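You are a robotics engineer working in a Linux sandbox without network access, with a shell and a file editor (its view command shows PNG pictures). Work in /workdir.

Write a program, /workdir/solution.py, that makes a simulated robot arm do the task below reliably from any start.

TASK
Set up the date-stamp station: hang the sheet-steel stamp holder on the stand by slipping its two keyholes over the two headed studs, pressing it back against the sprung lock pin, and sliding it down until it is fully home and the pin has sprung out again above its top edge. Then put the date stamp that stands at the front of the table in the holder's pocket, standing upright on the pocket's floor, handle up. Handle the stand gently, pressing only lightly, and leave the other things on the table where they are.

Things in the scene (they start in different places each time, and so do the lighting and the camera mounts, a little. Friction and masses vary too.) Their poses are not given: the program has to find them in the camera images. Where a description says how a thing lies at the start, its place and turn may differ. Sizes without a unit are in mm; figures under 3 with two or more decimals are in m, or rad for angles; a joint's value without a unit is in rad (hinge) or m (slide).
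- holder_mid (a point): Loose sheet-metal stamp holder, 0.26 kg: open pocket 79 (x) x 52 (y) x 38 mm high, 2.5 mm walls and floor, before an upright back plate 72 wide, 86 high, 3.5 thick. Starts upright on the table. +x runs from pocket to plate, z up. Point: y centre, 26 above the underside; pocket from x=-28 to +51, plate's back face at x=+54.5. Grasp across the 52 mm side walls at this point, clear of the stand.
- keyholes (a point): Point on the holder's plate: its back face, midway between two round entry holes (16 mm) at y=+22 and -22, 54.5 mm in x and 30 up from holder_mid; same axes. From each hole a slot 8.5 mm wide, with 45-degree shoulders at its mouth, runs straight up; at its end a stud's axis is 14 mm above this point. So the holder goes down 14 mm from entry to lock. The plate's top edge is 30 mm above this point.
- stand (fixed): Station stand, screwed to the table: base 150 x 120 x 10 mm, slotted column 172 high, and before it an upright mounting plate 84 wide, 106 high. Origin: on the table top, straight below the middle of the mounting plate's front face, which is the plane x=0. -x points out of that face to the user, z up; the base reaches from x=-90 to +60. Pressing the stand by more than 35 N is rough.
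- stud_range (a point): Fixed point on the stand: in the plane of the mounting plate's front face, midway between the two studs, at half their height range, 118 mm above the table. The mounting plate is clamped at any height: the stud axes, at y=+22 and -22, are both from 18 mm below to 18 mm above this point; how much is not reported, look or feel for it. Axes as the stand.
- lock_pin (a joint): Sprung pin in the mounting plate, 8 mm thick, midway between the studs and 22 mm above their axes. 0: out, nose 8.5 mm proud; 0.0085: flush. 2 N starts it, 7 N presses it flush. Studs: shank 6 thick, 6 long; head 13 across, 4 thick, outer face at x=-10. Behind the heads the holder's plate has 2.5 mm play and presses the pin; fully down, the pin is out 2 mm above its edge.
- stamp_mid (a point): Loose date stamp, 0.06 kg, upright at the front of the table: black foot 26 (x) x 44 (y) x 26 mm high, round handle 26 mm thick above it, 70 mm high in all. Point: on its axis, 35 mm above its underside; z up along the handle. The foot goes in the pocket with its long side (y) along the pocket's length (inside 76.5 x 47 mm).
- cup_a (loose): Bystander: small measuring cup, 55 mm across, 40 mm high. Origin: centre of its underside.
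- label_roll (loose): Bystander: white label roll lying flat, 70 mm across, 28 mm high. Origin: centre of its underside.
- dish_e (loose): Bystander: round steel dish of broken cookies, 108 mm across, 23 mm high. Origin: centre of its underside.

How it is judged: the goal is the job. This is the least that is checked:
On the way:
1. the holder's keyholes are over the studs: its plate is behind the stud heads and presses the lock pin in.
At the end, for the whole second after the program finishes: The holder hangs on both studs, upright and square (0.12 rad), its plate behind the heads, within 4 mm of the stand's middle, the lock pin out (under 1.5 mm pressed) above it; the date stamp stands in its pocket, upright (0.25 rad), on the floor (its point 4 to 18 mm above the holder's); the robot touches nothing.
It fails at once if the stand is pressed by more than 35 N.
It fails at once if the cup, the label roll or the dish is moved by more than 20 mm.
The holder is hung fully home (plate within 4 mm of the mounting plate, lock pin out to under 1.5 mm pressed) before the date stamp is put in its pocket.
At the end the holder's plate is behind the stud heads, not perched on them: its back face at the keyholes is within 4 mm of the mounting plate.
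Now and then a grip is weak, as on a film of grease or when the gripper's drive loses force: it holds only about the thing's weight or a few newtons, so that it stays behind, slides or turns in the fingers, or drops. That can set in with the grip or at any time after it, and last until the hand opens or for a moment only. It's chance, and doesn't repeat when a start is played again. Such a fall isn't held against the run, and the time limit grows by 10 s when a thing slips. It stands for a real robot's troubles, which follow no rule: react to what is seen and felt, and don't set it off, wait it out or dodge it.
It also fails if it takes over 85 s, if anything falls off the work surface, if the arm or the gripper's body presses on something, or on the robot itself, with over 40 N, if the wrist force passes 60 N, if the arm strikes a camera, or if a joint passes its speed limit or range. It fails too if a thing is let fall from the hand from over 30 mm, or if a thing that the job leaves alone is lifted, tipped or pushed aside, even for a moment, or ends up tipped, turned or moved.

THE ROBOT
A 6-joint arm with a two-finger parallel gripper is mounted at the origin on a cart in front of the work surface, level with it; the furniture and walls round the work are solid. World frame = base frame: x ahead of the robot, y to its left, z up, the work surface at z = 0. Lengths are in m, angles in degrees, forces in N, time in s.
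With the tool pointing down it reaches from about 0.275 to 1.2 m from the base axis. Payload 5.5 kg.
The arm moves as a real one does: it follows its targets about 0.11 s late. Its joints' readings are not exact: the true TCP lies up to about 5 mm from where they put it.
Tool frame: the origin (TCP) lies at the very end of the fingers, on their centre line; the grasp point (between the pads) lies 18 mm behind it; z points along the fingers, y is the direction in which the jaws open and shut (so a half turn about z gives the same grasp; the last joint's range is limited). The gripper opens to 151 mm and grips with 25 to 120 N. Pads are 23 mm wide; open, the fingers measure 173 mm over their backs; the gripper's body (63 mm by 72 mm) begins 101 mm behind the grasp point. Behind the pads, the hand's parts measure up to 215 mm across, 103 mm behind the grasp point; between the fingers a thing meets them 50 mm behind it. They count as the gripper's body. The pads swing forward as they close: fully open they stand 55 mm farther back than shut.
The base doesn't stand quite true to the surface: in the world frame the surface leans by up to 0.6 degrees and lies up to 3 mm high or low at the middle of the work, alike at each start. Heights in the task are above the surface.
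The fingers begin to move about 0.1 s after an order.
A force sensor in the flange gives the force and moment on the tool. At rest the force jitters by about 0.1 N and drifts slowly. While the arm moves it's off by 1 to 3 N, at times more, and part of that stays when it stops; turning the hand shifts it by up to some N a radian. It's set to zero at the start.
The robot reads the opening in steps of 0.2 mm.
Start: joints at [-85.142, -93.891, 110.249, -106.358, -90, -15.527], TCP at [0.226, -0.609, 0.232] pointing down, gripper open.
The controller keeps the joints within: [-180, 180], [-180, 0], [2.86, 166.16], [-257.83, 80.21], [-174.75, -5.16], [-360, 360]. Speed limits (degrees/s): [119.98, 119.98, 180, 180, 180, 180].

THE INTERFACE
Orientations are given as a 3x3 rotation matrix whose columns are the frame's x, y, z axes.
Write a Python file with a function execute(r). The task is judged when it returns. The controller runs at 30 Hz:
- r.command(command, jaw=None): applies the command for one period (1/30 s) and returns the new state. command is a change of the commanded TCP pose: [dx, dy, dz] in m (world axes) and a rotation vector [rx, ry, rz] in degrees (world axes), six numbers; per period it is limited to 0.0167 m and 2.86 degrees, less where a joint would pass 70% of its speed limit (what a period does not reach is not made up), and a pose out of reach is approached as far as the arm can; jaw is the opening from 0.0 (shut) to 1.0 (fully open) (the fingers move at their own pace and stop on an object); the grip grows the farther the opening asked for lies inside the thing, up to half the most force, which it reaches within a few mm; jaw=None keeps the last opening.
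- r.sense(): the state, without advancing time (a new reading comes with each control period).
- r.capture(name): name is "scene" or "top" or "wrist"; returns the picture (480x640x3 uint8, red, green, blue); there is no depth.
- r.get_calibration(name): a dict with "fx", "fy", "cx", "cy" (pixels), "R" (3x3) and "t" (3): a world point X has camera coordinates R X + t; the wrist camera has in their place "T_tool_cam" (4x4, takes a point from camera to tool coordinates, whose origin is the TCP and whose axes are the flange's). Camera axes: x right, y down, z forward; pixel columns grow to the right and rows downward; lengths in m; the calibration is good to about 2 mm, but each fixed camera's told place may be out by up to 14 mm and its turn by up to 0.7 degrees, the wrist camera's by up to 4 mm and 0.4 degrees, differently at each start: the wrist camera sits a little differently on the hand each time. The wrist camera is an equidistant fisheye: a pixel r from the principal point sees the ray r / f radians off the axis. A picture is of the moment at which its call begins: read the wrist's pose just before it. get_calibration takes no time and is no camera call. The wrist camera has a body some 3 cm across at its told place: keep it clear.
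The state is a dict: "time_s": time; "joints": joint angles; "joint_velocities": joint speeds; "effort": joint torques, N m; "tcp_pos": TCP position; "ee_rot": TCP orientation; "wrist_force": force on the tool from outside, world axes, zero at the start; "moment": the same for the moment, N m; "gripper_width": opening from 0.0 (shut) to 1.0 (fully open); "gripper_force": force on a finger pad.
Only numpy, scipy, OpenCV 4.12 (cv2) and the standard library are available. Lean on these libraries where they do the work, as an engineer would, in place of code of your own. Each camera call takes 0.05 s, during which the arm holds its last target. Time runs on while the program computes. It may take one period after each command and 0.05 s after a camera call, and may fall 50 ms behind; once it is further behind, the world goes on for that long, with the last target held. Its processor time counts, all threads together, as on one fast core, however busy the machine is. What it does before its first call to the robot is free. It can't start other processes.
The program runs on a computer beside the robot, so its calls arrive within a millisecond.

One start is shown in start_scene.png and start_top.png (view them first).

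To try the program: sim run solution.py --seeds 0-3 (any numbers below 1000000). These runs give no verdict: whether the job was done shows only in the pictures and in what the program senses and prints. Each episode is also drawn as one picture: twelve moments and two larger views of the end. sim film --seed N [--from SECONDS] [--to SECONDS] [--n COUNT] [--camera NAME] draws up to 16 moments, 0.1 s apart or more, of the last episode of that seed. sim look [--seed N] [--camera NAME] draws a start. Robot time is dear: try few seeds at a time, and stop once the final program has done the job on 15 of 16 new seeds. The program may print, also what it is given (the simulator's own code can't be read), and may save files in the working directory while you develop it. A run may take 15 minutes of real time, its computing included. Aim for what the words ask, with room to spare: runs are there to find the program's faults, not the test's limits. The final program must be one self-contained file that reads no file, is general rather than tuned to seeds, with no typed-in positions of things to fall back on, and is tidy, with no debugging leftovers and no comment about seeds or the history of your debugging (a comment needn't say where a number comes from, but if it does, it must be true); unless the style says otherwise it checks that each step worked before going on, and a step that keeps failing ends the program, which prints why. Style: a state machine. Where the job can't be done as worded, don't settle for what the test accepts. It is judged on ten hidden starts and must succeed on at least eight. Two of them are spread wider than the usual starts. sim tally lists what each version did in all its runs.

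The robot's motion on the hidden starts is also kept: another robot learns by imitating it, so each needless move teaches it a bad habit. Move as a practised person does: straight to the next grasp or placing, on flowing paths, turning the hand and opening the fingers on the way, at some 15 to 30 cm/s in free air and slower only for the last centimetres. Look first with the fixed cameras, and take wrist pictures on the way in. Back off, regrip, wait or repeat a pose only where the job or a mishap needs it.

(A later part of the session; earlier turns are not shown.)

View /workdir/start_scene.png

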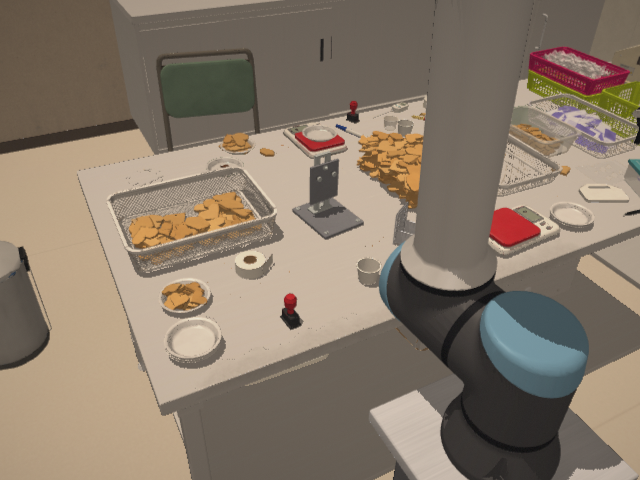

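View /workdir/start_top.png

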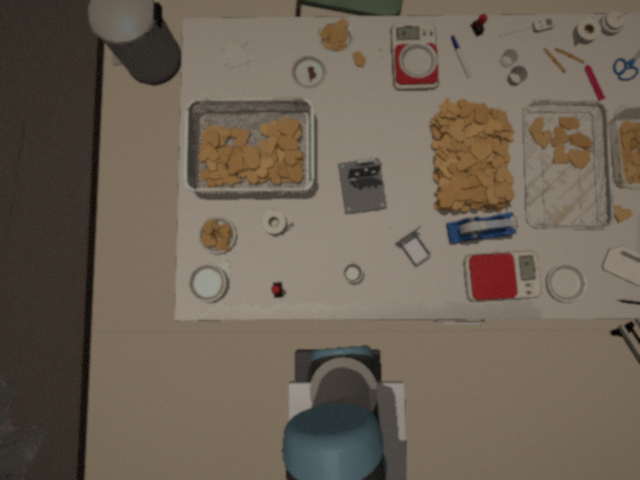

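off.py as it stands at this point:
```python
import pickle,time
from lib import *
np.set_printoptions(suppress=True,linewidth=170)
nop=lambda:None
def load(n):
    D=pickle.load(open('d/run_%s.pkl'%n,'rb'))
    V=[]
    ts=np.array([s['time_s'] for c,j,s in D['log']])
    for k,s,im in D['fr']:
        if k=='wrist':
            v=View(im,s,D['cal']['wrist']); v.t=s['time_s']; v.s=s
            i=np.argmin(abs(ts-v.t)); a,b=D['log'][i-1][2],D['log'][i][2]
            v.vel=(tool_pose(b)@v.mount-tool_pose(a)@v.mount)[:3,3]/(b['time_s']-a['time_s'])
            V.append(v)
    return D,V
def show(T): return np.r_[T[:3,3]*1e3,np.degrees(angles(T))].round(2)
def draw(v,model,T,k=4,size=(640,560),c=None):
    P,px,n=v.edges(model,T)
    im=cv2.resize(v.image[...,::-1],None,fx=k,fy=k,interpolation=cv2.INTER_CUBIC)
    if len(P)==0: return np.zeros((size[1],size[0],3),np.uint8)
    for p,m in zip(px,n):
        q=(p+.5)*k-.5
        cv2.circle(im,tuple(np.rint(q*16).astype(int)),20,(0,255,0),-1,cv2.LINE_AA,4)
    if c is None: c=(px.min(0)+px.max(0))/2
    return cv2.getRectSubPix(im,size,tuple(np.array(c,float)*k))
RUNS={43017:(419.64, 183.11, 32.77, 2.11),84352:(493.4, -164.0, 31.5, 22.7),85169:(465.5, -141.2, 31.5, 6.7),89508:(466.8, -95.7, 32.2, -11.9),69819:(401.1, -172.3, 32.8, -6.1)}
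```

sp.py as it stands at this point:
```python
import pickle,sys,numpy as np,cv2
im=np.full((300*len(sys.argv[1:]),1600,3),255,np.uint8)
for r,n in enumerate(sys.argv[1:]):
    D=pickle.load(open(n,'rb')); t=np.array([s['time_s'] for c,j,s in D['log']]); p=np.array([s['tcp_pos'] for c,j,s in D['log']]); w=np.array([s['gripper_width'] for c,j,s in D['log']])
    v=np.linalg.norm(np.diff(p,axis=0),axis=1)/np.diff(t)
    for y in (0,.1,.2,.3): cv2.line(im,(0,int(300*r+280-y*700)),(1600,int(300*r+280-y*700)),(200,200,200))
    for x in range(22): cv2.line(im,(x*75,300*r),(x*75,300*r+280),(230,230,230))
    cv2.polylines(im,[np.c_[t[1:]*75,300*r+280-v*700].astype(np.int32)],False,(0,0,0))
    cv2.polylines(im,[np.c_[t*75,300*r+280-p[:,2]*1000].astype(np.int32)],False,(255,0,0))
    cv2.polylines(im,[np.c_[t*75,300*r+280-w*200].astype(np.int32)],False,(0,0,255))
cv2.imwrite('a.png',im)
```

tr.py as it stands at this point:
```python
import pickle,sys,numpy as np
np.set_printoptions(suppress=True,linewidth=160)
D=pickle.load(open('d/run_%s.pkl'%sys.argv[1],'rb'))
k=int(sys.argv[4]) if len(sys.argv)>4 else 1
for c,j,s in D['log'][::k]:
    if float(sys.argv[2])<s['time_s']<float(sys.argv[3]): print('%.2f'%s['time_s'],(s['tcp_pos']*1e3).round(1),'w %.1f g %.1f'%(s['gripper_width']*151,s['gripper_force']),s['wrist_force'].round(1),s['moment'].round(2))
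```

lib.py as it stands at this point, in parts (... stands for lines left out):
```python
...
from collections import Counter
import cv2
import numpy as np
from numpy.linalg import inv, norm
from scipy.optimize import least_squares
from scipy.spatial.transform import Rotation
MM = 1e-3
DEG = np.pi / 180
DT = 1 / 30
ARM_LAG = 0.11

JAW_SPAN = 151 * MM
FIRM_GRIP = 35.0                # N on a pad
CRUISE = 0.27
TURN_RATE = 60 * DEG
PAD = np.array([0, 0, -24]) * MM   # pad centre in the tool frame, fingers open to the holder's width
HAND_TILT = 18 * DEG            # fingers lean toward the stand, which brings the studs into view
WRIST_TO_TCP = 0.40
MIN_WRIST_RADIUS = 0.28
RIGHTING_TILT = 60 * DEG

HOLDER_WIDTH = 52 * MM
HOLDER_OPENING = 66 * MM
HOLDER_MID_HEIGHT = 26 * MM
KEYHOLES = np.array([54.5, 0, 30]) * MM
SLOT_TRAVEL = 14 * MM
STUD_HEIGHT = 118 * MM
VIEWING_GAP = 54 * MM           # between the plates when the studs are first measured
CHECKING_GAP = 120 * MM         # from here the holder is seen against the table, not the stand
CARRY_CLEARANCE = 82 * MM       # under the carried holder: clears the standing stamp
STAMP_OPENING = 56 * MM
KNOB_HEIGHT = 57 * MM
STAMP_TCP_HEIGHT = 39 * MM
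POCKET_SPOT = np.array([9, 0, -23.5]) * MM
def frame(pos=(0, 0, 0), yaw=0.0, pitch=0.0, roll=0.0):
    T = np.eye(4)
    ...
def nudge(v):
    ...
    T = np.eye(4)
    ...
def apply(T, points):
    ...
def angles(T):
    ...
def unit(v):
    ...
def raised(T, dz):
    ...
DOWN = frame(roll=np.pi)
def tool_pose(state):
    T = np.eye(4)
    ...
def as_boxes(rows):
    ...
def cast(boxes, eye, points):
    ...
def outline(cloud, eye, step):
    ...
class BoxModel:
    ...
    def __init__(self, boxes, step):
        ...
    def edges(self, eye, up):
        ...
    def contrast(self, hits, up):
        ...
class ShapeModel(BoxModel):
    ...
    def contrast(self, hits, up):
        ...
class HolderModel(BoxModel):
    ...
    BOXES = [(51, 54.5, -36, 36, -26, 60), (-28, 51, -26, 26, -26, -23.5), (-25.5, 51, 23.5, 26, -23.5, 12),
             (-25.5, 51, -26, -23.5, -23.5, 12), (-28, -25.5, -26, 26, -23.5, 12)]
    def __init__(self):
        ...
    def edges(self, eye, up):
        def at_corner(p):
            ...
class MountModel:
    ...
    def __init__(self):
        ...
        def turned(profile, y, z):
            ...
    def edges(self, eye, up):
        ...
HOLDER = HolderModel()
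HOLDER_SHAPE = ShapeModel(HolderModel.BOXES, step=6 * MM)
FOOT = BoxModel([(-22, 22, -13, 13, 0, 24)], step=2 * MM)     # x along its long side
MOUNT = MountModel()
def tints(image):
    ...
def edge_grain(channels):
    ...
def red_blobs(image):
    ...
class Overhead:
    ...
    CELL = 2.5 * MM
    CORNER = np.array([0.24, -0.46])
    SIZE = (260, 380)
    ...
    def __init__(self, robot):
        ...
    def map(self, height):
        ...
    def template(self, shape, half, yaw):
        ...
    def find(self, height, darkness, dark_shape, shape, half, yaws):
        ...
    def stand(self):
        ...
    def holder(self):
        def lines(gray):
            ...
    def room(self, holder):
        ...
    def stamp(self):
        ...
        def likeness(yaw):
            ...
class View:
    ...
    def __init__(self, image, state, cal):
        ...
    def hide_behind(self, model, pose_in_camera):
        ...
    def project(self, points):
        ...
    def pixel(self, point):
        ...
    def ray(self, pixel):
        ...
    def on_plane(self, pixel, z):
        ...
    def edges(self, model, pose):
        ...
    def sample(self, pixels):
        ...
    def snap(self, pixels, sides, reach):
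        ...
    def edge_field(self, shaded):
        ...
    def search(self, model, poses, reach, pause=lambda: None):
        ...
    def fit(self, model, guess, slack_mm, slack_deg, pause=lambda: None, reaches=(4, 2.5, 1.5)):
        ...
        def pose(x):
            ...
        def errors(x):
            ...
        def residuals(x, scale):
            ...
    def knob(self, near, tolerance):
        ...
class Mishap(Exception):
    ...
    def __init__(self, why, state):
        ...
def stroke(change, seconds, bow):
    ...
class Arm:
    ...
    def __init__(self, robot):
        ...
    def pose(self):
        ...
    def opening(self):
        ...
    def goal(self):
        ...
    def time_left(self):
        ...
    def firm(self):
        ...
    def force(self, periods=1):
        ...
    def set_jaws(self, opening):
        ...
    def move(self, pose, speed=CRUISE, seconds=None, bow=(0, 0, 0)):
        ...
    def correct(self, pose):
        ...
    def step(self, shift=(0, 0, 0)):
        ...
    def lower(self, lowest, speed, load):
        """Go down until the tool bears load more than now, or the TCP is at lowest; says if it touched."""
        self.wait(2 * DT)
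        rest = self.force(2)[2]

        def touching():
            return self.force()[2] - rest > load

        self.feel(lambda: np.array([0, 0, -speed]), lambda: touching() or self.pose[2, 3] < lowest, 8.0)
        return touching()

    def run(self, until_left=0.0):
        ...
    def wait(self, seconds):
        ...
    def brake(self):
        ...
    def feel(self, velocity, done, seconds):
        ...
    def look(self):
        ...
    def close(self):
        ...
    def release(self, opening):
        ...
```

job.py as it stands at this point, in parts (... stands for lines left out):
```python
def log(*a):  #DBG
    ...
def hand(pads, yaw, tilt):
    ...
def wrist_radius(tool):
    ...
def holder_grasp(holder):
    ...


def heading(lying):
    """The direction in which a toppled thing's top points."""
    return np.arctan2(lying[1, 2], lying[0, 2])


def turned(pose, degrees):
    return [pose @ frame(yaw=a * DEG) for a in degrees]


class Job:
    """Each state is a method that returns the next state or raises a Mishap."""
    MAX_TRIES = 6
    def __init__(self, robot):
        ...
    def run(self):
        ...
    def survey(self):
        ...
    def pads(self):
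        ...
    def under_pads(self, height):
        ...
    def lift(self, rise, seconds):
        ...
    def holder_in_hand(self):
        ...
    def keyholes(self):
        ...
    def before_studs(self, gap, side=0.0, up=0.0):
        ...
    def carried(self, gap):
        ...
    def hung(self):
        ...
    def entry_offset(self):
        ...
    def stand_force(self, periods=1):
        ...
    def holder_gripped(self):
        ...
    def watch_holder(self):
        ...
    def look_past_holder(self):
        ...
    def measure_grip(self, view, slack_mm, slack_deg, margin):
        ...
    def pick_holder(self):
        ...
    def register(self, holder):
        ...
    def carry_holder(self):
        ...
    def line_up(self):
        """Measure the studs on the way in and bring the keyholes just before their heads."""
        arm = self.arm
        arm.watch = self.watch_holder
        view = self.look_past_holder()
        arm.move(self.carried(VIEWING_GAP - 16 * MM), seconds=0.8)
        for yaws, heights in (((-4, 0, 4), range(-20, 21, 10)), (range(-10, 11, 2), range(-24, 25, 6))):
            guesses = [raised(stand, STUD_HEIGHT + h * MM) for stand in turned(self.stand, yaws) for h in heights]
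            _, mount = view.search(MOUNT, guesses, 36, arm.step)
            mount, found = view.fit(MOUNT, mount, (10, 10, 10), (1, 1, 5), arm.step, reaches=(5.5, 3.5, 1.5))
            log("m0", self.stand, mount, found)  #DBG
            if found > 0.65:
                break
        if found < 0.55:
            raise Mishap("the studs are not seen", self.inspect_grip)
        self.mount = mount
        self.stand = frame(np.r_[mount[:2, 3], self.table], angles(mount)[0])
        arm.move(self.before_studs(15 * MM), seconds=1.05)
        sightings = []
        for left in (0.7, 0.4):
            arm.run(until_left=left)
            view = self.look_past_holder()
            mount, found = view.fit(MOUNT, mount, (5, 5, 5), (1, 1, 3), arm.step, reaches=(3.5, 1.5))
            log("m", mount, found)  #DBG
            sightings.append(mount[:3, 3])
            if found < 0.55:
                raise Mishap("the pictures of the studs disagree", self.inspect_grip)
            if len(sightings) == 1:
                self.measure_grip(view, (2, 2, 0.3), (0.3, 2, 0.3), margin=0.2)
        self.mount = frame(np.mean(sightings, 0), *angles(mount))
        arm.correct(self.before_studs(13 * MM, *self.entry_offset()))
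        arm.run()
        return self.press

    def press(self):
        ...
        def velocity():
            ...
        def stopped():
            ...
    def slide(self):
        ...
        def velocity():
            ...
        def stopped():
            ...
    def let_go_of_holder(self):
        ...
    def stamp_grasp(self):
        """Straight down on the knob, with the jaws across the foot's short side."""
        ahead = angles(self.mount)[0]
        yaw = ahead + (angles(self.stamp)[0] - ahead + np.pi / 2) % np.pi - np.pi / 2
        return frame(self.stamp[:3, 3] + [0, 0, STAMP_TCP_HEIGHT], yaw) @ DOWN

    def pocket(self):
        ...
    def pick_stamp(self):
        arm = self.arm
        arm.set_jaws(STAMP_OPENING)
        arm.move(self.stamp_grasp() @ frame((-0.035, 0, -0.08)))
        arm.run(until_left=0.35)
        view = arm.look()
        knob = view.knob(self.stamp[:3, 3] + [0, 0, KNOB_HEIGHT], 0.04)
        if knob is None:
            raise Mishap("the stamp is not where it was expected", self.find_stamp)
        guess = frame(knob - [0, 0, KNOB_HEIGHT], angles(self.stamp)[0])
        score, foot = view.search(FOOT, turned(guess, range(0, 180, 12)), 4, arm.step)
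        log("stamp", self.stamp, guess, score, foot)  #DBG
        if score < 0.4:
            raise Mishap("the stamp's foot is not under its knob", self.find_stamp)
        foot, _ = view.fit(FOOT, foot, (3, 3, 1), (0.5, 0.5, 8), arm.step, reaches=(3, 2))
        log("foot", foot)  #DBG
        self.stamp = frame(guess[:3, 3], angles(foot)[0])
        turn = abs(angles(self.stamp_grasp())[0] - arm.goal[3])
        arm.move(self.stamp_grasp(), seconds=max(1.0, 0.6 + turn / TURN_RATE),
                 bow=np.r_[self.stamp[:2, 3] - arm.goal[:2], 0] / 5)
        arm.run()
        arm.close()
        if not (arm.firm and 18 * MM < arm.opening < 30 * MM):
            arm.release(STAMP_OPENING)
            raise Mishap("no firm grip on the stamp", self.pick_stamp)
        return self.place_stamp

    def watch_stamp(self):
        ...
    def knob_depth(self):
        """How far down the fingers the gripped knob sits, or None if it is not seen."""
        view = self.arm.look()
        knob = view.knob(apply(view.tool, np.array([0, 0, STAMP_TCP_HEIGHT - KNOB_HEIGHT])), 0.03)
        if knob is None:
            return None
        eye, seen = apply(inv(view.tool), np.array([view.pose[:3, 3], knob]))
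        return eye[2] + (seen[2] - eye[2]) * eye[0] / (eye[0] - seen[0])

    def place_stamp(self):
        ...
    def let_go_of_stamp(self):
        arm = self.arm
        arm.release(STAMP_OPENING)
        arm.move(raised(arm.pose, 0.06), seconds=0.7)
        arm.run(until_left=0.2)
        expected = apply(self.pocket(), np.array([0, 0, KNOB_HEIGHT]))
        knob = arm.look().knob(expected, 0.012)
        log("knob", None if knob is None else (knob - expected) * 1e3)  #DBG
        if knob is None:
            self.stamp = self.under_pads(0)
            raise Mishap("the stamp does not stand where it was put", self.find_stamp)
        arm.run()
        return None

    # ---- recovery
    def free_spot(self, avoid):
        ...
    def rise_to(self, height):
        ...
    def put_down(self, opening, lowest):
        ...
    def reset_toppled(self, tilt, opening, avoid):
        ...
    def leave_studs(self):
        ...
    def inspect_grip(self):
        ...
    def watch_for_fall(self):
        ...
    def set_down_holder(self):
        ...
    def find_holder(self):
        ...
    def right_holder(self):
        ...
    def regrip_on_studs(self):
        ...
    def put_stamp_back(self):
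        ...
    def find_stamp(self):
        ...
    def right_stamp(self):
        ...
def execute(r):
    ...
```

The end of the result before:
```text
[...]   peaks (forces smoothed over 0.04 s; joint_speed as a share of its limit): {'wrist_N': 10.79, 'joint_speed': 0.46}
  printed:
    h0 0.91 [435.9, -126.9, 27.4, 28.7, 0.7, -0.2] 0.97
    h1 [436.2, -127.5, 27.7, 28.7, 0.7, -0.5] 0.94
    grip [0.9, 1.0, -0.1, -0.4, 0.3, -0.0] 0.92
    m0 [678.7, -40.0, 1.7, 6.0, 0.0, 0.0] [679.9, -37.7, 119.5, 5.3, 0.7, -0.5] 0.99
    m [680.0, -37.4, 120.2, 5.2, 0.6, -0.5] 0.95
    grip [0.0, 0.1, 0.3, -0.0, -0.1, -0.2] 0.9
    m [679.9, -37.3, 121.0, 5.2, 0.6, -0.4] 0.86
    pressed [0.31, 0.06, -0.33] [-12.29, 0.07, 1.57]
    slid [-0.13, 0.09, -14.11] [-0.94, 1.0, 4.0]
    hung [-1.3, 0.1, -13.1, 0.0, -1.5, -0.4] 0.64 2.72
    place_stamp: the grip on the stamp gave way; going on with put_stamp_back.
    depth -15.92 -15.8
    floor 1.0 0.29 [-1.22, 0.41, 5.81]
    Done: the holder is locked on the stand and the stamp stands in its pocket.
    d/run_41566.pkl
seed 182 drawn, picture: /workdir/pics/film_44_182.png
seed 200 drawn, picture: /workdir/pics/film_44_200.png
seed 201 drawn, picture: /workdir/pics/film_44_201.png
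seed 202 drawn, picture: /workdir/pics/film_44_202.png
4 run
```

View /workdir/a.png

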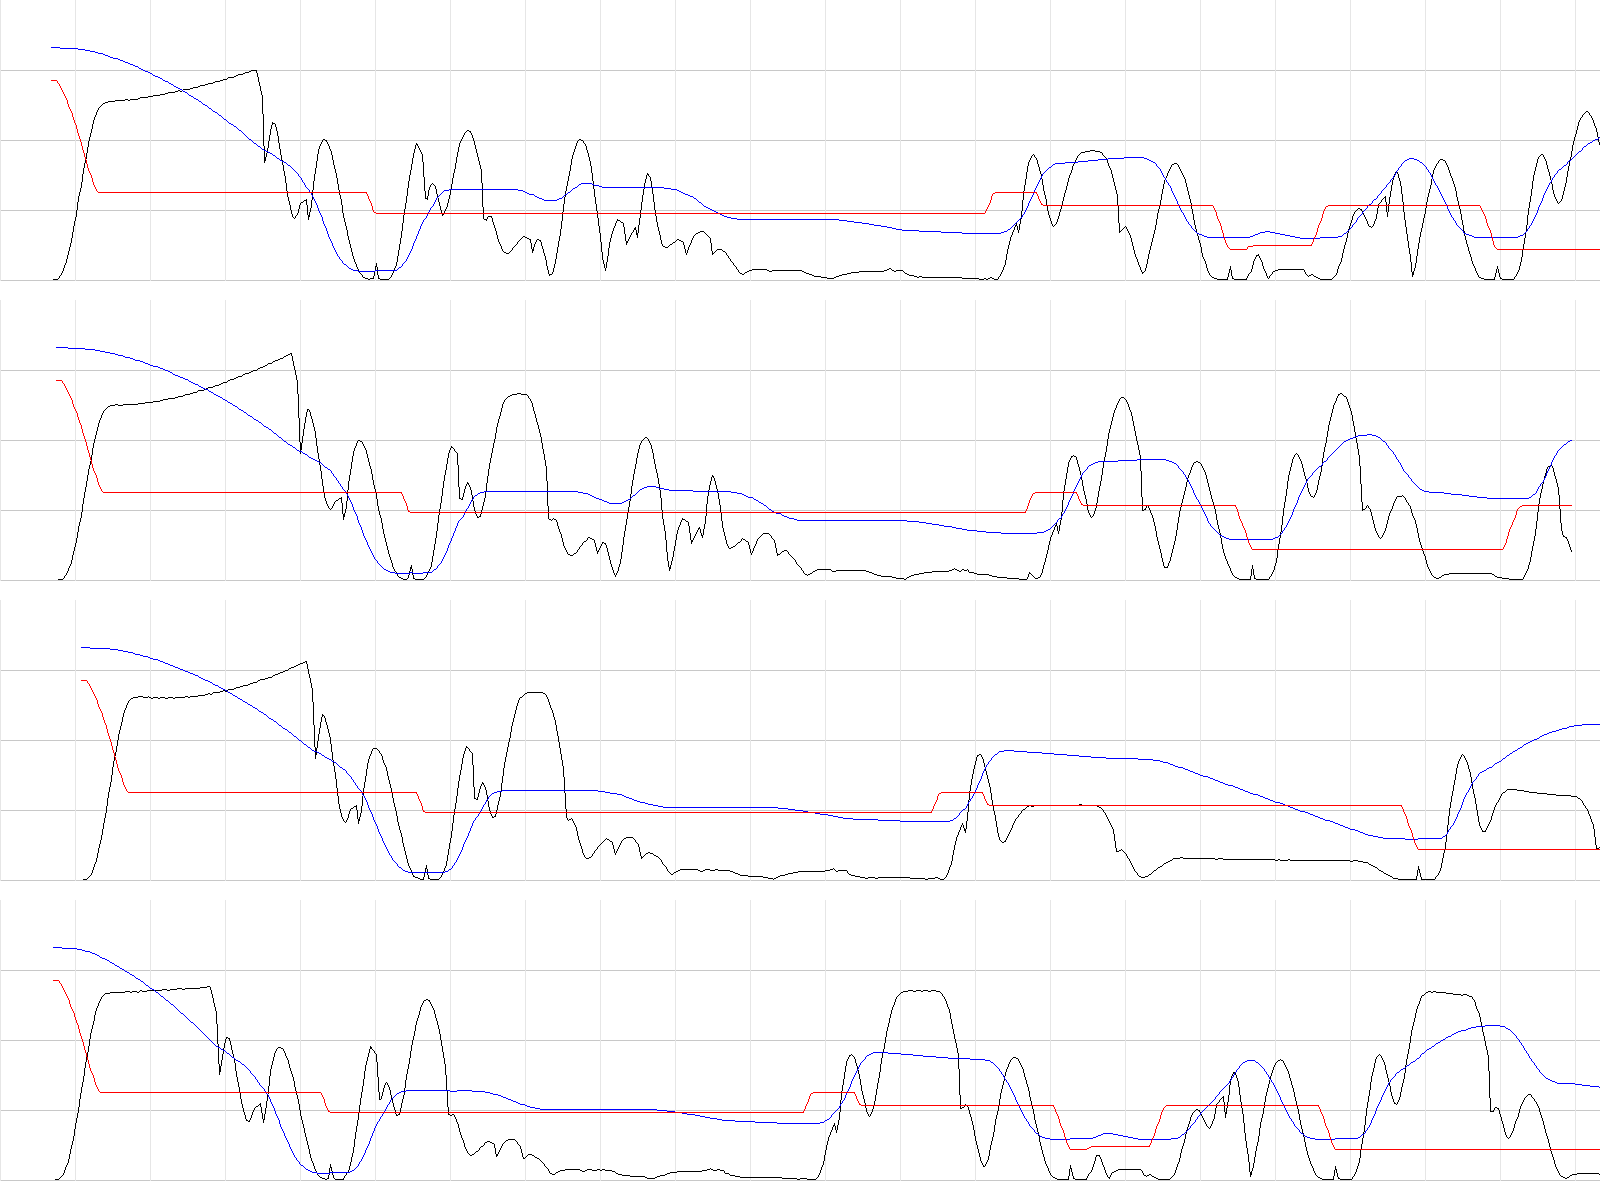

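```bash
cd /workdir && python - <<'E'
l=open('lib.py').read(); j=open('job.py').read()
def rep(s,a,b):
    assert s.count(a)==1,(a,s.count(a)); return s.replace(a,b)
l=rep(l,"TURN_RATE = 60 * DEG","TURN_RATE = 70 * DEG")
j=rep(j,'''            mount, found = view.fit(MOUNT, mount, (5, 5, 5), (1, 1, 3), arm.step, reaches=(3.5, 1.5))
''','''            _, mount = view.search(MOUNT, [mount], 10)
            mount, found = view.fit(MOUNT, mount, (5, 5, 5), (1, 1, 3), arm.step, reaches=(3.5, 1.5))
''')
j=rep(j,'''        """Straight down on the knob, with the jaws across the foot's short side."""
        ahead = angles(self.mount)[0]
        yaw = ahead + (angles(self.stamp)[0] - ahead + np.pi / 2) % np.pi - np.pi / 2
        return frame(self.stamp[:3, 3] + [0, 0, STAMP_TCP_HEIGHT], yaw) @ DOWN
''','''        """Straight down on the knob, with the jaws across the foot's short side."""
        return raised(self.stamp, STAMP_TCP_HEIGHT) @ DOWN
''')
j=rep(j,'''        arm.set_jaws(STAMP_OPENING)
        arm.move(self.stamp_grasp() @ frame((-0.035, 0, -0.08)))
        arm.run(until_left=0.35)
        view = arm.look()
''','''        self.stamp = facing(self.stamp, angles(self.mount)[0])
        arm.set_jaws(STAMP_OPENING)
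        arm.move(self.stamp_grasp() @ frame((-0.035, 0, -0.08)))
        arm.run(until_left=0.35)
        view = arm.look()
        arm.move(raised(self.stamp_grasp(), 0.042), seconds=0.75)
''')
j=rep(j,'''        self.stamp = frame(guess[:3, 3], angles(foot)[0])
        turn = abs(angles(self.stamp_grasp())[0] - arm.goal[3])
        arm.move(self.stamp_grasp(), seconds=max(1.0, 0.6 + turn / TURN_RATE),
                 bow=np.r_[self.stamp[:2, 3] - arm.goal[:2], 0] / 5)
''','''        self.stamp = facing(frame(guess[:3, 3], angles(foot)[0]), arm.goal[3])
        turn = abs(angles(self.stamp)[0] - arm.goal[3])
        arm.move(self.stamp_grasp(), seconds=max(0.8, 0.6 + turn / TURN_RATE),
                 bow=np.r_[self.stamp[:2, 3] - arm.goal[:2], 0] / 5)
''')
j=rep(j,'''def turned(pose, degrees):''','''def facing(pose, ahead):
    """The upright pose or its half turn, whichever faces nearer to ahead."""
    return frame(pose[:3, 3], ahead + (angles(pose)[0] - ahead + np.pi / 2) % np.pi - np.pi / 2)


def turned(pose, degrees):''')
open('lib.py','w').write(l); open('job.py','w').write(j)
E
cat > t15.py <<'E'
from off import *
for n,m in ((66176,(660.2,-36.0,108.2,-6.9)),(33219,(627.2,-9.3,109.6,-9.0))):
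    D,V=load(n); v=V[4]; M=frame(np.array(m[:3])*MM,m[3]*DEG,.4*DEG,-.3*DEG)
    _,M=v.search(MOUNT,[M],10); M,f=v.fit(MOUNT,M,(5,5,5),(1,1,3),reaches=(3.5,1.5)); print(show(M),f,V[3].vel,v.vel)
E
python t15.py
cat lib.py job.py wrap.py > dev.py; sim run dev.py --seeds 200,201,203,204 | tee o.txt| grep -v -E '^    (==|knob|\[)'; python sp.py $(grep -o 'd/run_.*pkl' o.txt)
```

View /workdir/a.png

```text
[657.6  -33.44 109.88  -6.29   0.11  -0.66] 0.9058823529411765 [ 0.15396698 -0.12821201  0.00050743] [ 0.0292179  -0.00337005 -0.02361242]
[625.73  -6.73 111.43  -9.24   0.29  -0.32] 0.8154761904761905 [ 0.11159116 -0.18377584  0.00017113] [ 0.05242829 -0.01852154 -0.0267537 ]
seed 200: ran (20.26 s, 0.59 s of it while the program computed)
  peaks (forces smoothed over 0.04 s; joint_speed as a share of its limit): {'wrist_N': 11.45, 'joint_speed': 0.44}
  printed:
    h0 0.85 [400.7, 204.9, 21.4, 5.1, 0.2, -0.1] 0.71
    h1 [402.0, 202.6, 27.4, 4.9, 0.2, -0.3] 0.98
    grip [0.5, 1.1, 1.1, 0.1, 0.1, 0.1] 0.93
    m0 [627.0, -4.9, 1.4, -12.0, 0.0, 0.0] [627.2, -9.3, 109.7, -8.9, 0.6, 0.2] 0.72
    m [625.7, -6.7, 111.4, -9.2, 0.3, -0.3] 0.82
    grip [-0.0, 0.0, 0.0, -0.0, -0.0, -0.0] 0.94
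    m [625.5, -6.7, 111.9, -9.1, 0.4, -0.2] 0.76
    pressed [-0.43, 0.05, -0.43] [-12.68, -1.14, 1.86]
    slid [-0.84, -0.39, -14.21] [-0.8, -0.11, 3.41]
    hung [-2.4, -0.1, -13.0, 0.0, -1.7, -0.4] 0.68 4.45
    stamp [519.7, -139.8, 1.4, 0.0, 0.0, 0.0] [516.9, -144.2, 1.4, 0.0, 0.0, 0.0] 0.67 [516.8, -147.0, 1.4, 12.0, 0.0, 0.0]
    foot [515.4, -146.9, 1.2, 3.6, 0.1, -0.0]
    depth -14.56 -14.81
    floor 1.0 -2.23 [-1.6, 0.22, 6.11]
    Done: the holder is locked on the stand and the stamp stands in its pocket.
    d/run_33219.pkl
seed 201: ran (21.62 s, 0.62 s of it while the program computed)
  peaks (forces smoothed over 0.04 s; joint_speed as a share of its limit): {'wrist_N': 12.63, 'joint_speed': 0.44}
  printed:
    h0 0.92 [494.6, 106.4, 28.1, 13.0, 0.4, -0.4] 0.99
    h1 [494.4, 107.1, 28.0, 13.2, 0.3, -0.7] 0.98
    grip [0.5, 0.4, -0.5, -0.1, 0.2, 0.4] 0.97
    m0 [654.4, -117.9, 2.0, 0.0, 0.0, 0.0] [659.2, -120.3, 122.8, 2.2, 0.5, -0.5] 0.93
    m [659.6, -120.2, 121.9, 2.1, 0.6, -0.6] 0.91
    grip [0.0, 0.0, 0.0, -0.0, -0.0, -0.0] 0.96
    m [659.6, -119.9, 122.4, 2.1, 0.6, -0.5] 0.88
    pressed [0.42, 0.05, -0.37] [-13.96, 0.05, 2.11]
    slid [-0.05, -0.1, -14.44] [-0.6, 0.57, 3.61]
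    hung [-1.8, -0.2, -13.8, 0.0, -1.9, -0.2] 0.71 3.97
    stamp [431.3, -114.0, 2.0, 90.0, 0.0, 0.0] [434.2, -119.5, 2.0, 90.0, 0.0, 0.0] 0.71 [433.5, -118.5, 2.0, 90.0, 0.0, 0.0]
    foot [434.0, -120.4, 1.4, 91.5, 0.2, 0.8]
    depth -14.03 -14.12
    floor 1.0 -1.26 [-1.46, 0.22, 7.55]
    Done: the holder is locked on the stand and the stamp stands in its pocket.
    d/run_48982.pkl
seed 203: ran (22.2 s, 0.6 s of it while the program computed)
  peaks (forces smoothed over 0.04 s; joint_speed as a share of its limit): {'wrist_N': 12.53, 'joint_speed': 0.46}
  printed:
    h0 0.71 [486.6, 231.2, 23.8, 8.0, 0.3, 0.3] 0.86
    h1 [486.8, 229.8, 24.2, 8.1, 0.3, -0.3] 0.98
    grip [0.2, -0.5, 1.0, 0.2, -0.2, -0.0] 0.9
    m0 [679.3, -20.2, -1.8, -6.0, 0.0, 0.0] [679.9, -26.5, 113.7, -7.8, 0.4, -0.0] 0.79
    m [679.6, -25.1, 114.0, -8.0, 0.2, -0.3] 0.91
    pivot? 0.84 [0.1, -0.0, -0.1, 0.0, -0.1, 0.1] 0.83
    grip [0.1, -0.0, -0.1, 0.0, -0.1, 0.0] 0.84
    m [679.6, -25.0, 114.4, -8.1, 0.3, -0.2] 0.82
    pressed [0.05, 0.05, -0.5] [-14.2, -1.06, 1.97]
    slid [-0.34, -0.37, -14.41] [-2.09, 0.03, 4.69]
    hung [-1.1, -0.2, -13.3, 0.2, -0.8, -0.1] 0.65 1.71
    stamp [461.2, -266.8, -1.8, 50.0, 0.0, 0.0] [457.6, -271.8, -1.8, 50.0, 0.0, 0.0] 0.8 [456.1, -274.4, -1.8, 50.0, 0.0, 0.0]
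    foot [456.3, -273.1, -1.9, 45.5, -0.0, -0.1]
    depth -14.73 -15.05
    floor 0.0 -4.1 [-0.26, 0.18, 1.23]
    Done: the holder is locked on the stand and the stamp stands in its pocket.
    d/run_73979.pkl
seed 204: ran (20.78 s, 0.72 s of it while the program computed)
  peaks (forces smoothed over 0.04 s; joint_speed as a share of its limit): {'wrist_N': 11.44, 'joint_speed': 0.32}
  printed:
    h0 0.79 [436.5, 49.8, 28.3, -0.4, 0.6, -0.3] 0.95
    h1 [437.2, 49.9, 28.0, -0.3, 0.5, -0.5] 0.96
    grip [0.9, 0.9, 0.5, -0.1, 0.1, 0.1] 0.97
    m0 [702.2, -17.6, 2.0, -6.0, 0.0, 0.0] [708.0, -16.6, 130.8, -7.8, 0.7, -0.3] 0.94
    m [707.9, -16.6, 130.9, -7.9, 0.6, -0.4] 0.94
    grip [0.0, 0.1, 0.2, -0.0, -0.1, -0.2] 0.9
    m [707.9, -16.6, 131.4, -7.9, 0.5, -0.3] 0.92
    pressed [0.38, 0.04, -0.39] [-12.77, 0.23, 2.16]
    slid [-0.03, 0.14, -13.97] [-0.91, 0.57, 3.59]
    hung [-1.2, 0.4, -13.4, 0.1, -1.5, -0.3] 0.66 2.09
    stamp [486.3, -157.5, 2.0, -80.0, 0.0, 0.0] [491.5, -158.1, 2.0, -80.0, 0.0, 0.0] 0.63 [492.1, -159.9, 2.0, -80.0, 0.0, 0.0]
    foot [491.0, -158.9, 2.0, -82.0, 0.6, 0.0]
    depth -14.47 -11.41
    floor 1.0 1.13 [-1.32, 0.65, 5.45]
    Done: the holder is locked on the stand and the stamp stands in its pocket.
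    d/run_57514.pkl
seed 200 drawn, picture: /workdir/pics/film_48_200.png
seed 201 drawn, picture: /workdir/pics/film_48_201.png
seed 203 drawn, picture: /workdir/pics/film_48_203.png
seed 204 drawn, picture: /workdir/pics/film_48_204.png
4 run
```

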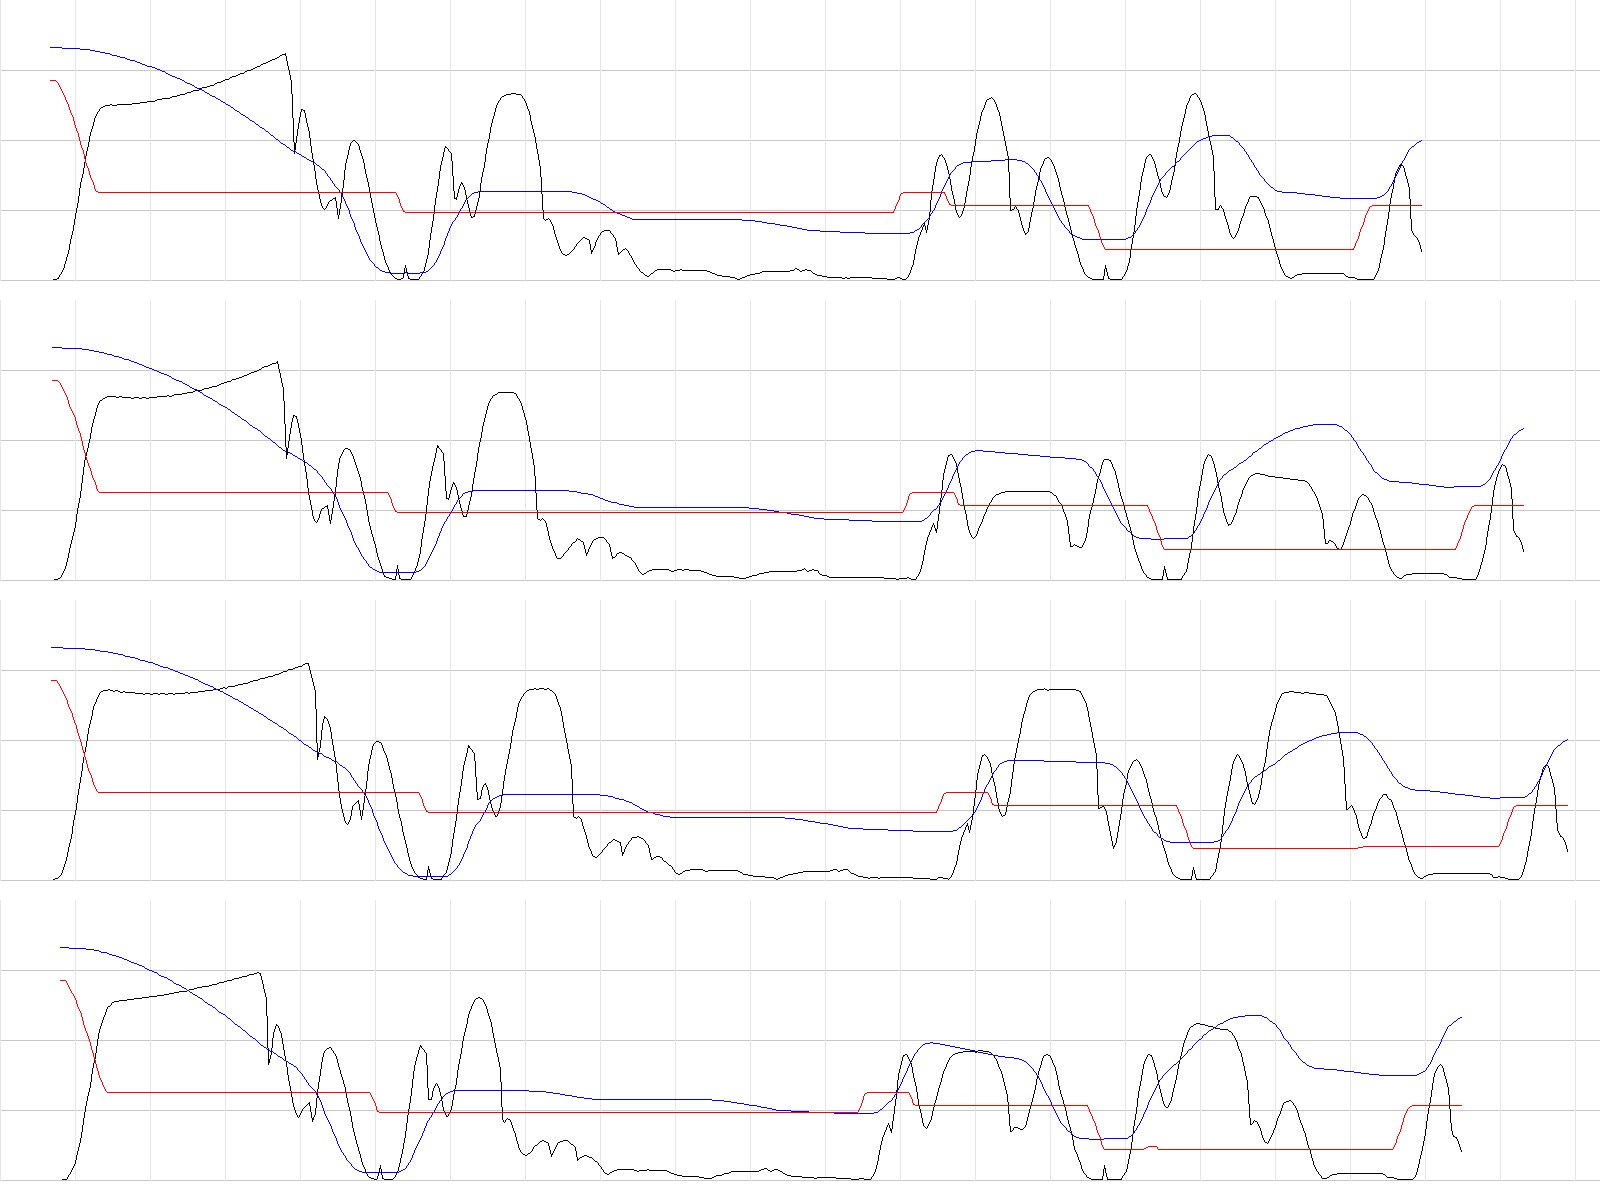

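```bash
cd /workdir && python - <<'E'
l=open('lib.py').read(); j=open('job.py').read()
def rep(s,a,b):
    assert s.count(a)==1,(a,s.count(a)); return s.replace(a,b)
l=rep(l,'''        rest = self.force(2)[2]

        def touching():
            return self.force()[2] - rest > load

        self.feel(lambda: np.array([0, 0, -speed]), lambda: touching() or self.pose[2, 3] < lowest, 8.0)
        return touching()
''','''        limit = self.force(2)[2] + load
        self.feel(lambda: np.array([0, 0, -speed]), lambda: self.force()[2] > limit or self.pose[2, 3] < lowest, 8.0)
        return self.pose[2, 3] > lowest
''')
j=rep(j,'''                return None
        sightings = []
''','''                return None
            raise Mishap("the stamp leans in the pocket or lies on its rim", None)
        sightings = []
''')
open('lib.py','w').write(l); open('job.py','w').write(j)
E
cat > jam.py <<'E'
_c=_Rec.command
def _jam(s,c,jaw=None):
    st=_c(s,c,jaw)
    if getattr(s,'now','')=='slide' and not hasattr(s,'jammed'):
        s.t0=getattr(s,'t0',st['time_s'])
        if st['time_s']>s.t0+0.65:
            s.jammed=1; st=dict(st); st['wrist_force']=st['wrist_force']+[0,0,12]
    return st
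_Rec.command=_jam
E
cat lib.py job.py wrap.py jam.py > dev.py; sim run dev.py --seeds 2,203 | grep -v -E '^    (h0|h1|m |m0|stamp|foot|knob|\[)'
```

```text
seed 2: ran (18.63 s, 0.57 s of it while the program computed)
  peaks (forces smoothed over 0.04 s; joint_speed as a share of its limit): {'wrist_N': 11.91, 'joint_speed': 0.43}
  printed:
    == 0.0 survey
    == 0.0 pick_holder
    == 4.55 carry_holder
    grip [0.8, -1.0, 0.2, 0.4, 0.1, -0.3] 0.92
    == 5.93 line_up
    grip [0.0, -0.0, -0.0, -0.0, 0.0, 0.0] 0.9
    == 7.38 press
    pressed [-0.07, 0.04, -0.46] [-12.5, -0.85, 2.04]
    == 8.65 slide
    slid [-0.7, -0.07, -6.91] [-6.18, -0.19, 1.42]
    == 9.38 let_go_of_holder
    hung [-1.7, -0.0, -13.5, 0.2, -1.5, 0.2] 0.6 3.08
    == 10.07 pick_stamp
    == 12.92 place_stamp
    depth -14.36 -14.11
    floor 1.0 -0.05 [-0.86, 0.3, 6.4]
    == 16.32 let_go_of_stamp
    Done: the holder is locked on the stand and the stamp stands in its pocket.
    d/run_89508.pkl
seed 203: ran (27.5 s, 0.57 s of it while the program computed)
  peaks (forces smoothed over 0.04 s; joint_speed as a share of its limit): {'wrist_N': 12.49, 'joint_speed': 0.46}
  printed:
    == 0.0 survey
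    == 0.0 pick_holder
    == 5.75 carry_holder
    grip [0.2, -0.5, 1.1, 0.2, -0.2, -0.0] 0.89
    == 7.5 line_up
    pivot? 0.83 [0.1, -0.0, -0.1, 0.0, -0.1, 0.1] 0.82
    grip [0.1, -0.0, -0.0, 0.0, -0.1, 0.0] 0.83
    == 8.95 press
    pressed [0.05, 0.05, -0.5] [-13.7, -0.95, 2.19]
    == 10.25 slide
    slid [-0.55, -0.16, -6.94] [-6.35, -0.39, 1.35]
    == 10.98 let_go_of_holder
    hung [-1.1, -0.2, -12.9, 0.1, -1.0, -0.1] 0.68 1.67
    == 11.67 pick_stamp
    == 14.58 place_stamp
    place_stamp: the grip on the stamp gave way; going on with put_stamp_back.
    == 14.77 put_stamp_back
    == 16.23 pick_stamp
    == 17.95 place_stamp
    place_stamp: the grip on the stamp gave way; going on with put_stamp_back.
    == 18.13 put_stamp_back
    == 19.57 pick_stamp
    == 21.28 place_stamp
    depth -15.31 -15.75
    floor 1.0 -3.93 [-0.95, 0.91, 7.53]
    == 25.18 let_go_of_stamp
    Done: the holder is locked on the stand and the stamp stands in its pocket.
    d/run_73979.pkl
seed 2 drawn, picture: /workdir/pics/film_50_2.png
seed 203 drawn, picture: /workdir/pics/film_50_203.png
2 run
```

```bash
cd /workdir && python tr.py 73979 14.3 15.0; echo; python tr.py 73979 17.75 18.3; echo; python tr.py 73979 21.1 21.7 2
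```

```bash
cd /workdir && cat > once.py <<'E'
_lg=Job.let_go_of_holder
def let_go_of_holder(s):
    nxt=_lg(s)
    if not hasattr(s,'once'):
        s.once=1; raise Mishap("forced", s.regrip_on_studs)
    return nxt
Job.let_go_of_holder=let_go_of_holder
E
cat lib.py job.py wrap.py once.py > dev.py; sim run dev.py --seeds 141 | grep -v -E '^    (h0|h1|m |m0|stamp|foot|knob|\[)'
```

```text
14.32 [ 457.5 -271.7   37.1] w 52.2 g 0.0 [ 4.8  0.4 -0.1] [-0.02  0.14 -0.08]
14.35 [ 457.5 -271.7   37.1] w 46.9 g 0.0 [ 5.1  0.3 -0.3] [-0.02  0.15 -0.09]
14.38 [ 457.5 -271.7   37.1] w 41.6 g 0.0 [ 4.8  0.2 -0.1] [-0.02  0.14 -0.08]
14.42 [ 457.5 -271.8   37.1] w 36.3 g 0.0 [ 5.   0.4 -0.1] [-0.02  0.15 -0.08]
14.45 [ 457.5 -271.8   37.1] w 31.0 g 0.0 [5.1 0.3 0. ] [-0.03  0.15 -0.09]
14.48 [ 457.5 -271.8   37.1] w 25.7 g 2.8 [ 4.7  0.5 -0.1] [-0.16  0.   -0.08]
14.52 [ 457.9 -272.1   37.5] w 23.5 g 59.6 [ 5.9 -0.2  3.5] [-0.06  0.01 -0.07]
14.55 [ 457.9 -272.1   37.5] w 23.5 g 59.5 [5.  0.5 5. ] [ 0.02  0.1  -0.08]
14.58 [ 457.9 -272.1   37.5] w 23.5 g 59.5 [5.1 0.4 4.5] [ 0.03  0.11 -0.07]
14.62 [ 457.9 -272.1   37.5] w 23.5 g 59.5 [5.  0.3 4.6] [ 0.03  0.1  -0.09]
14.70 [ 457.8 -272.1   37.4] w 23.5 g 60.3 [ 5.7 -0.1  2.4] [-0.17 -0.08 -0.09]
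14.73 [ 457.8 -272.    37.5] w 23.5 g 60.3 [ 5.5 -0.1  1.1] [-0.18 -0.02 -0.08]
14.77 [ 457.6 -271.9   37.5] w 24.8 g 24.8 [ 5.   0.3 -1.3] [ 0.01  0.19 -0.08]
14.80 [ 457.5 -271.7   37.9] w 25.7 g 8.0 [ 5.1  0.9 -1.7] [ 0.01  0.19 -0.07]
14.83 [ 457.4 -271.6   38.7] w 25.7 g 4.2 [ 4.6  0.7 -1. ] [-0.02  0.14 -0.08]
14.87 [ 457.4 -271.6   39.9] w 25.7 g 3.4 [ 5.   0.5 -0.4] [ 0.02  0.19 -0.07]
14.90 [ 457.5 -271.7   41.1] w 25.9 g 3.2 [5.4 0.  0.3] [ 0.01  0.18 -0.08]
14.93 [ 457.6 -271.8   42. ] w 25.9 g 3.1 [ 4.7 -0.1  0.3] [ 0.    0.17 -0.07]
14.97 [ 457.6 -271.9   42.6] w 25.9 g 3.1 [ 4.8  0.1 -0.1] [ 0.    0.16 -0.07]

17.78 [ 458.  -271.8   37.1] w 36.3 g 0.0 [5.1 0.1 0. ] [-0.02  0.15 -0.08]
17.82 [ 458.  -271.8   37.1] w 31.0 g 0.0 [ 4.9  0.1 -0.1] [-0.    0.14 -0.08]
17.85 [ 458.  -271.8   37.1] w 25.7 g 2.8 [ 4.8  0.5 -0.1] [-0.14  0.03 -0.08]
17.88 [ 458.3 -272.2   37.5] w 23.5 g 59.6 [ 5.6 -0.1  3.1] [-0.07  0.01 -0.08]
17.92 [ 458.3 -272.2   37.5] w 23.5 g 59.5 [4.7 0.5 5.1] [ 0.02  0.1  -0.08]
17.95 [ 458.4 -272.2   37.5] w 23.5 g 59.5 [4.9 0.5 4.7] [ 0.03  0.11 -0.08]
17.98 [ 458.3 -272.2   37.5] w 23.5 g 59.5 [4.9 0.6 4.6] [ 0.03  0.12 -0.08]
18.07 [ 458.3 -272.1   37.4] w 23.5 g 60.3 [5.2 0.1 3.2] [-0.2  -0.08 -0.07]
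18.10 [ 458.3 -272.1   37.5] w 23.9 g 46.5 [ 5.2  0.2 -0.4] [-0.06  0.13 -0.09]
18.13 [ 458.1 -271.9   37.5] w 25.2 g 16.8 [ 5.2  0.5 -1.3] [-0.01  0.18 -0.07]
18.17 [ 458.  -271.7   37.9] w 25.4 g 12.7 [ 4.9  1.  -1.8] [-0.01  0.16 -0.09]
18.20 [ 457.9 -271.7   38.7] w 25.4 g 11.7 [ 5.1  0.2 -2.1] [-0.01  0.17 -0.08]
18.23 [ 457.9 -271.7   39.9] w 25.4 g 11.3 [ 5.2  0.  -1.3] [-0.01  0.17 -0.07]
18.27 [ 458.  -271.7   41.1] w 25.4 g 11.2 [ 5.  -0.1 -0.9] [-0.01  0.15 -0.09]

21.12 [ 458.3 -272.    37.1] w 36.3 g 0.0 [5.2 0.4 0. ] [-0.01  0.15 -0.09]
21.18 [ 458.3 -272.    37.1] w 25.7 g 2.8 [ 4.7  0.7 -0.1] [-0.15  0.01 -0.08]
21.25 [ 458.6 -272.3   37.5] w 23.5 g 59.5 [5.  0.8 5.1] [ 0.04  0.11 -0.08]
21.32 [ 458.6 -272.3   37.5] w 23.5 g 59.5 [4.9 0.6 4.6] [ 0.04  0.12 -0.08]
21.43 [ 458.6 -272.3   37.5] w 23.5 g 59.6 [ 5.3 -0.1  1.8] [-0.2  -0.06 -0.09]
21.50 [ 458.2 -272.    37.9] w 23.5 g 59.9 [ 4.8  0.3 -2.2] [-0.02  0.17 -0.09]
21.57 [ 458.1 -271.8   40.5] w 23.5 g 59.9 [ 4.8  0.2 -2.4] [ 0.    0.16 -0.08]
21.63 [ 458.  -271.7   46.1] w 23.5 g 59.9 [ 4.3 -0.  -3.6] [-0.02  0.15 -0.07]
```

```text
seed 141: ran (34.01 s, 16.14 s of it while the program computed)
  peaks (forces smoothed over 0.04 s; joint_speed as a share of its limit): {'wrist_N': 11.92, 'joint_speed': 0.33}
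  printed:
    == 0.0 survey
    == 0.0 pick_holder
    == 4.48 carry_holder
    carry_holder: the grip on the holder gave way; going on with inspect_grip.
    == 4.78 inspect_grip
    == 4.88 carry_holder
    pivot? 0.69 [0.7, -1.1, -2.6, -0.0, 5.6, -0.1] 0.81
    grip [0.7, -1.1, -2.6, -0.0, 5.6, -0.1] 0.81
    == 6.07 line_up
    grip [0.0, 0.0, -0.1, -0.0, -0.0, 0.0] 0.91
    == 7.52 press
    pressed [0.24, 0.05, -0.43] [-13.2, -0.1, 1.83]
    == 8.82 slide
    slid [-0.17, -0.12, -13.98] [-0.56, 0.48, 3.64]
    == 10.78 let_go_of_holder
    hung [-1.2, -0.4, -13.7, -0.1, -1.1, 0.0] 0.68 2.0
    let_go_of_holder: forced; going on with regrip_on_studs.
    == 11.47 regrip_on_studs
    on studs [5.4, -0.1, -11.5, 0.1, -1.3, -0.2] 0.47
    == 11.57 find_holder
    find 0.54 [588.3, -69.4, 41.7, -9.1, 3.0, 8.0]
    find 0.45 [586.8, -72.2, 31.7, -9.1, 3.0, -0.0]
    find 0.55 [615.3, -73.8, 41.7, 170.9, 0.0, -8.0]
    find 0.47 [591.0, -69.8, 41.7, 78.9, 6.0, -0.0]
    == 12.35 pick_holder
    pick_holder: the holder is not where it was expected; going on with find_holder.
    == 15.12 find_holder
    find 0.54 [588.3, -68.1, 45.9, -8.3, 8.9, 8.1]
    find 0.5 [587.6, -55.7, 40.9, -8.7, 6.0, 16.0]
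    find 0.56 [614.2, -73.1, 50.8, 171.3, -6.0, -16.0]
    find 0.49 [596.7, -44.0, 40.9, -97.7, 11.1, -2.8]
    == 15.88 pick_holder
    pick_holder: the holder is not where it was expected; going on with find_holder.
    == 18.75 find_holder
    find 0.55 [585.3, -67.8, 53.3, -7.9, 11.9, 8.2]
    find 0.48 [587.7, -56.0, 43.5, -7.9, 11.9, 16.2]
    find 0.55 [611.2, -72.1, 53.3, 171.7, -8.9, -8.1]
    find 0.44 [592.0, -44.8, 43.5, -98.5, 14.2, -8.9]
    == 19.48 pick_holder
    pick_holder: the holder is not where it was expected; going on with find_holder.
    == 22.41 find_holder
    find 0.57 [584.4, -68.8, 59.9, -7.9, 11.9, 8.2]
    find 0.45 [591.1, -56.7, 50.2, -7.9, 11.9, 16.2]
    find 0.53 [613.9, -72.7, 55.1, 171.7, -8.9, -8.1]
    find 0.49 [601.1, -75.3, 59.9, -101.5, 7.6, -12.3]
    == 23.08 pick_holder
    pick_holder: the holder is not where it was expected; going on with find_holder.
    == 25.82 find_holder
    find 0.58 [585.7, -69.0, 66.5, -7.9, 11.9, 8.2]
    find 0.44 [582.5, -79.1, 66.5, -7.9, 11.9, 16.2]
    find 0.52 [614.1, -73.1, 56.8, 171.7, -8.9, -8.1]
    find 0.47 [600.2, -75.8, 56.8, -101.5, 7.6, -12.3]
    == 26.48 pick_holder
    pick_holder: the holder is not where it was expected; going on with find_holder.
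    == 29.25 find_holder
    find 0.57 [585.7, -69.7, 63.4, -7.9, 11.9, 8.2]
    find 0.47 [593.1, -60.2, 63.4, -7.9, 11.9, 16.2]
    find 0.54 [611.4, -74.4, 68.2, 172.1, -11.9, -8.2]
    find 0.48 [596.9, -73.8, 73.1, -102.2, 10.5, -20.4]
    Stopped: pick_holder was tried 6 times; last trouble: the holder is not where it was expected.
    d/run_37407.pkl
seed 141 drawn, picture: /workdir/pics/film_51_141.png
1 run
```

```bash
cd /workdir && cat > t16.py <<'E'
from off import *
M={33219:(625.6,-6.7,111.7,-9.1),48982:(659.6,-120,122.2,2.1),73979:(679.6,-25,114.2,-8.1),57514:(707.9,-16.6,131.2,-7.9),66176:(657.3,-33.3,109.6,-6.3),41566:(680,-37.3,120.6,5.2),37407:(645.3,-79.1,129.6,-9.5),62388:(710.3,-60,105.4,-9.1),69819:(679.7,-17.5,125,2.1),84352:(658.1,3.3,117.8,-13.9),85169:(662,-12.4,128.6,12.8),54868:(694,-79.7,122.7,-12.2)}
for n,m in M.items():
    D,V=load(n); mt=frame(np.array(m[:3])*MM,m[3]*DEG,.4*DEG,-.3*DEG); hung=mt@frame(-KEYHOLES-[MM,0,SLOT_TRAVEL])
    out=[]
    for v in V:
        p=apply(inv(hung),v.tool[:3,3])
        if np.linalg.norm(p[:2])<.11 and p[2]<.16 and v.s['gripper_width']>.4:
            s,q=v.search(HOLDER_SHAPE,[raised(hung,h*MM) for h in range(0,15,2)],3)
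            out.append('t%.1f d%.0f: %.2f z%.0f'%(v.t,np.linalg.norm(p)*1e3,s,(q-hung)[2,3]*1e3))
    print(n,out[:5])
E
python t16.py
```

```text
33219 ['t12.2 d18: 0.62 z-0']
48982 ['t12.4 d17: 0.60 z0']
73979 ['t11.4 d11: 0.56 z-0']
57514 ['t11.8 d18: 0.63 z0']
66176 ['t13.5 d16: 0.64 z-0']
41566 ['t11.0 d17: 0.62 z2']
37407 ['t11.2 d14: 0.62 z-0', 't11.6 d30: 0.62 z-0', 't12.3 d74: 0.62 z2', 't14.9 d77: 0.61 z2', 't15.9 d79: 0.63 z2']
62388 ['t41.9 d17: 0.58 z2']
69819 ['t24.5 d16: 0.53 z2']
84352 ['t33.5 d15: 0.57 z0']
85169 ['t22.2 d16: 0.60 z2']
54868 ['t11.1 d17: 0.54 z0']
```

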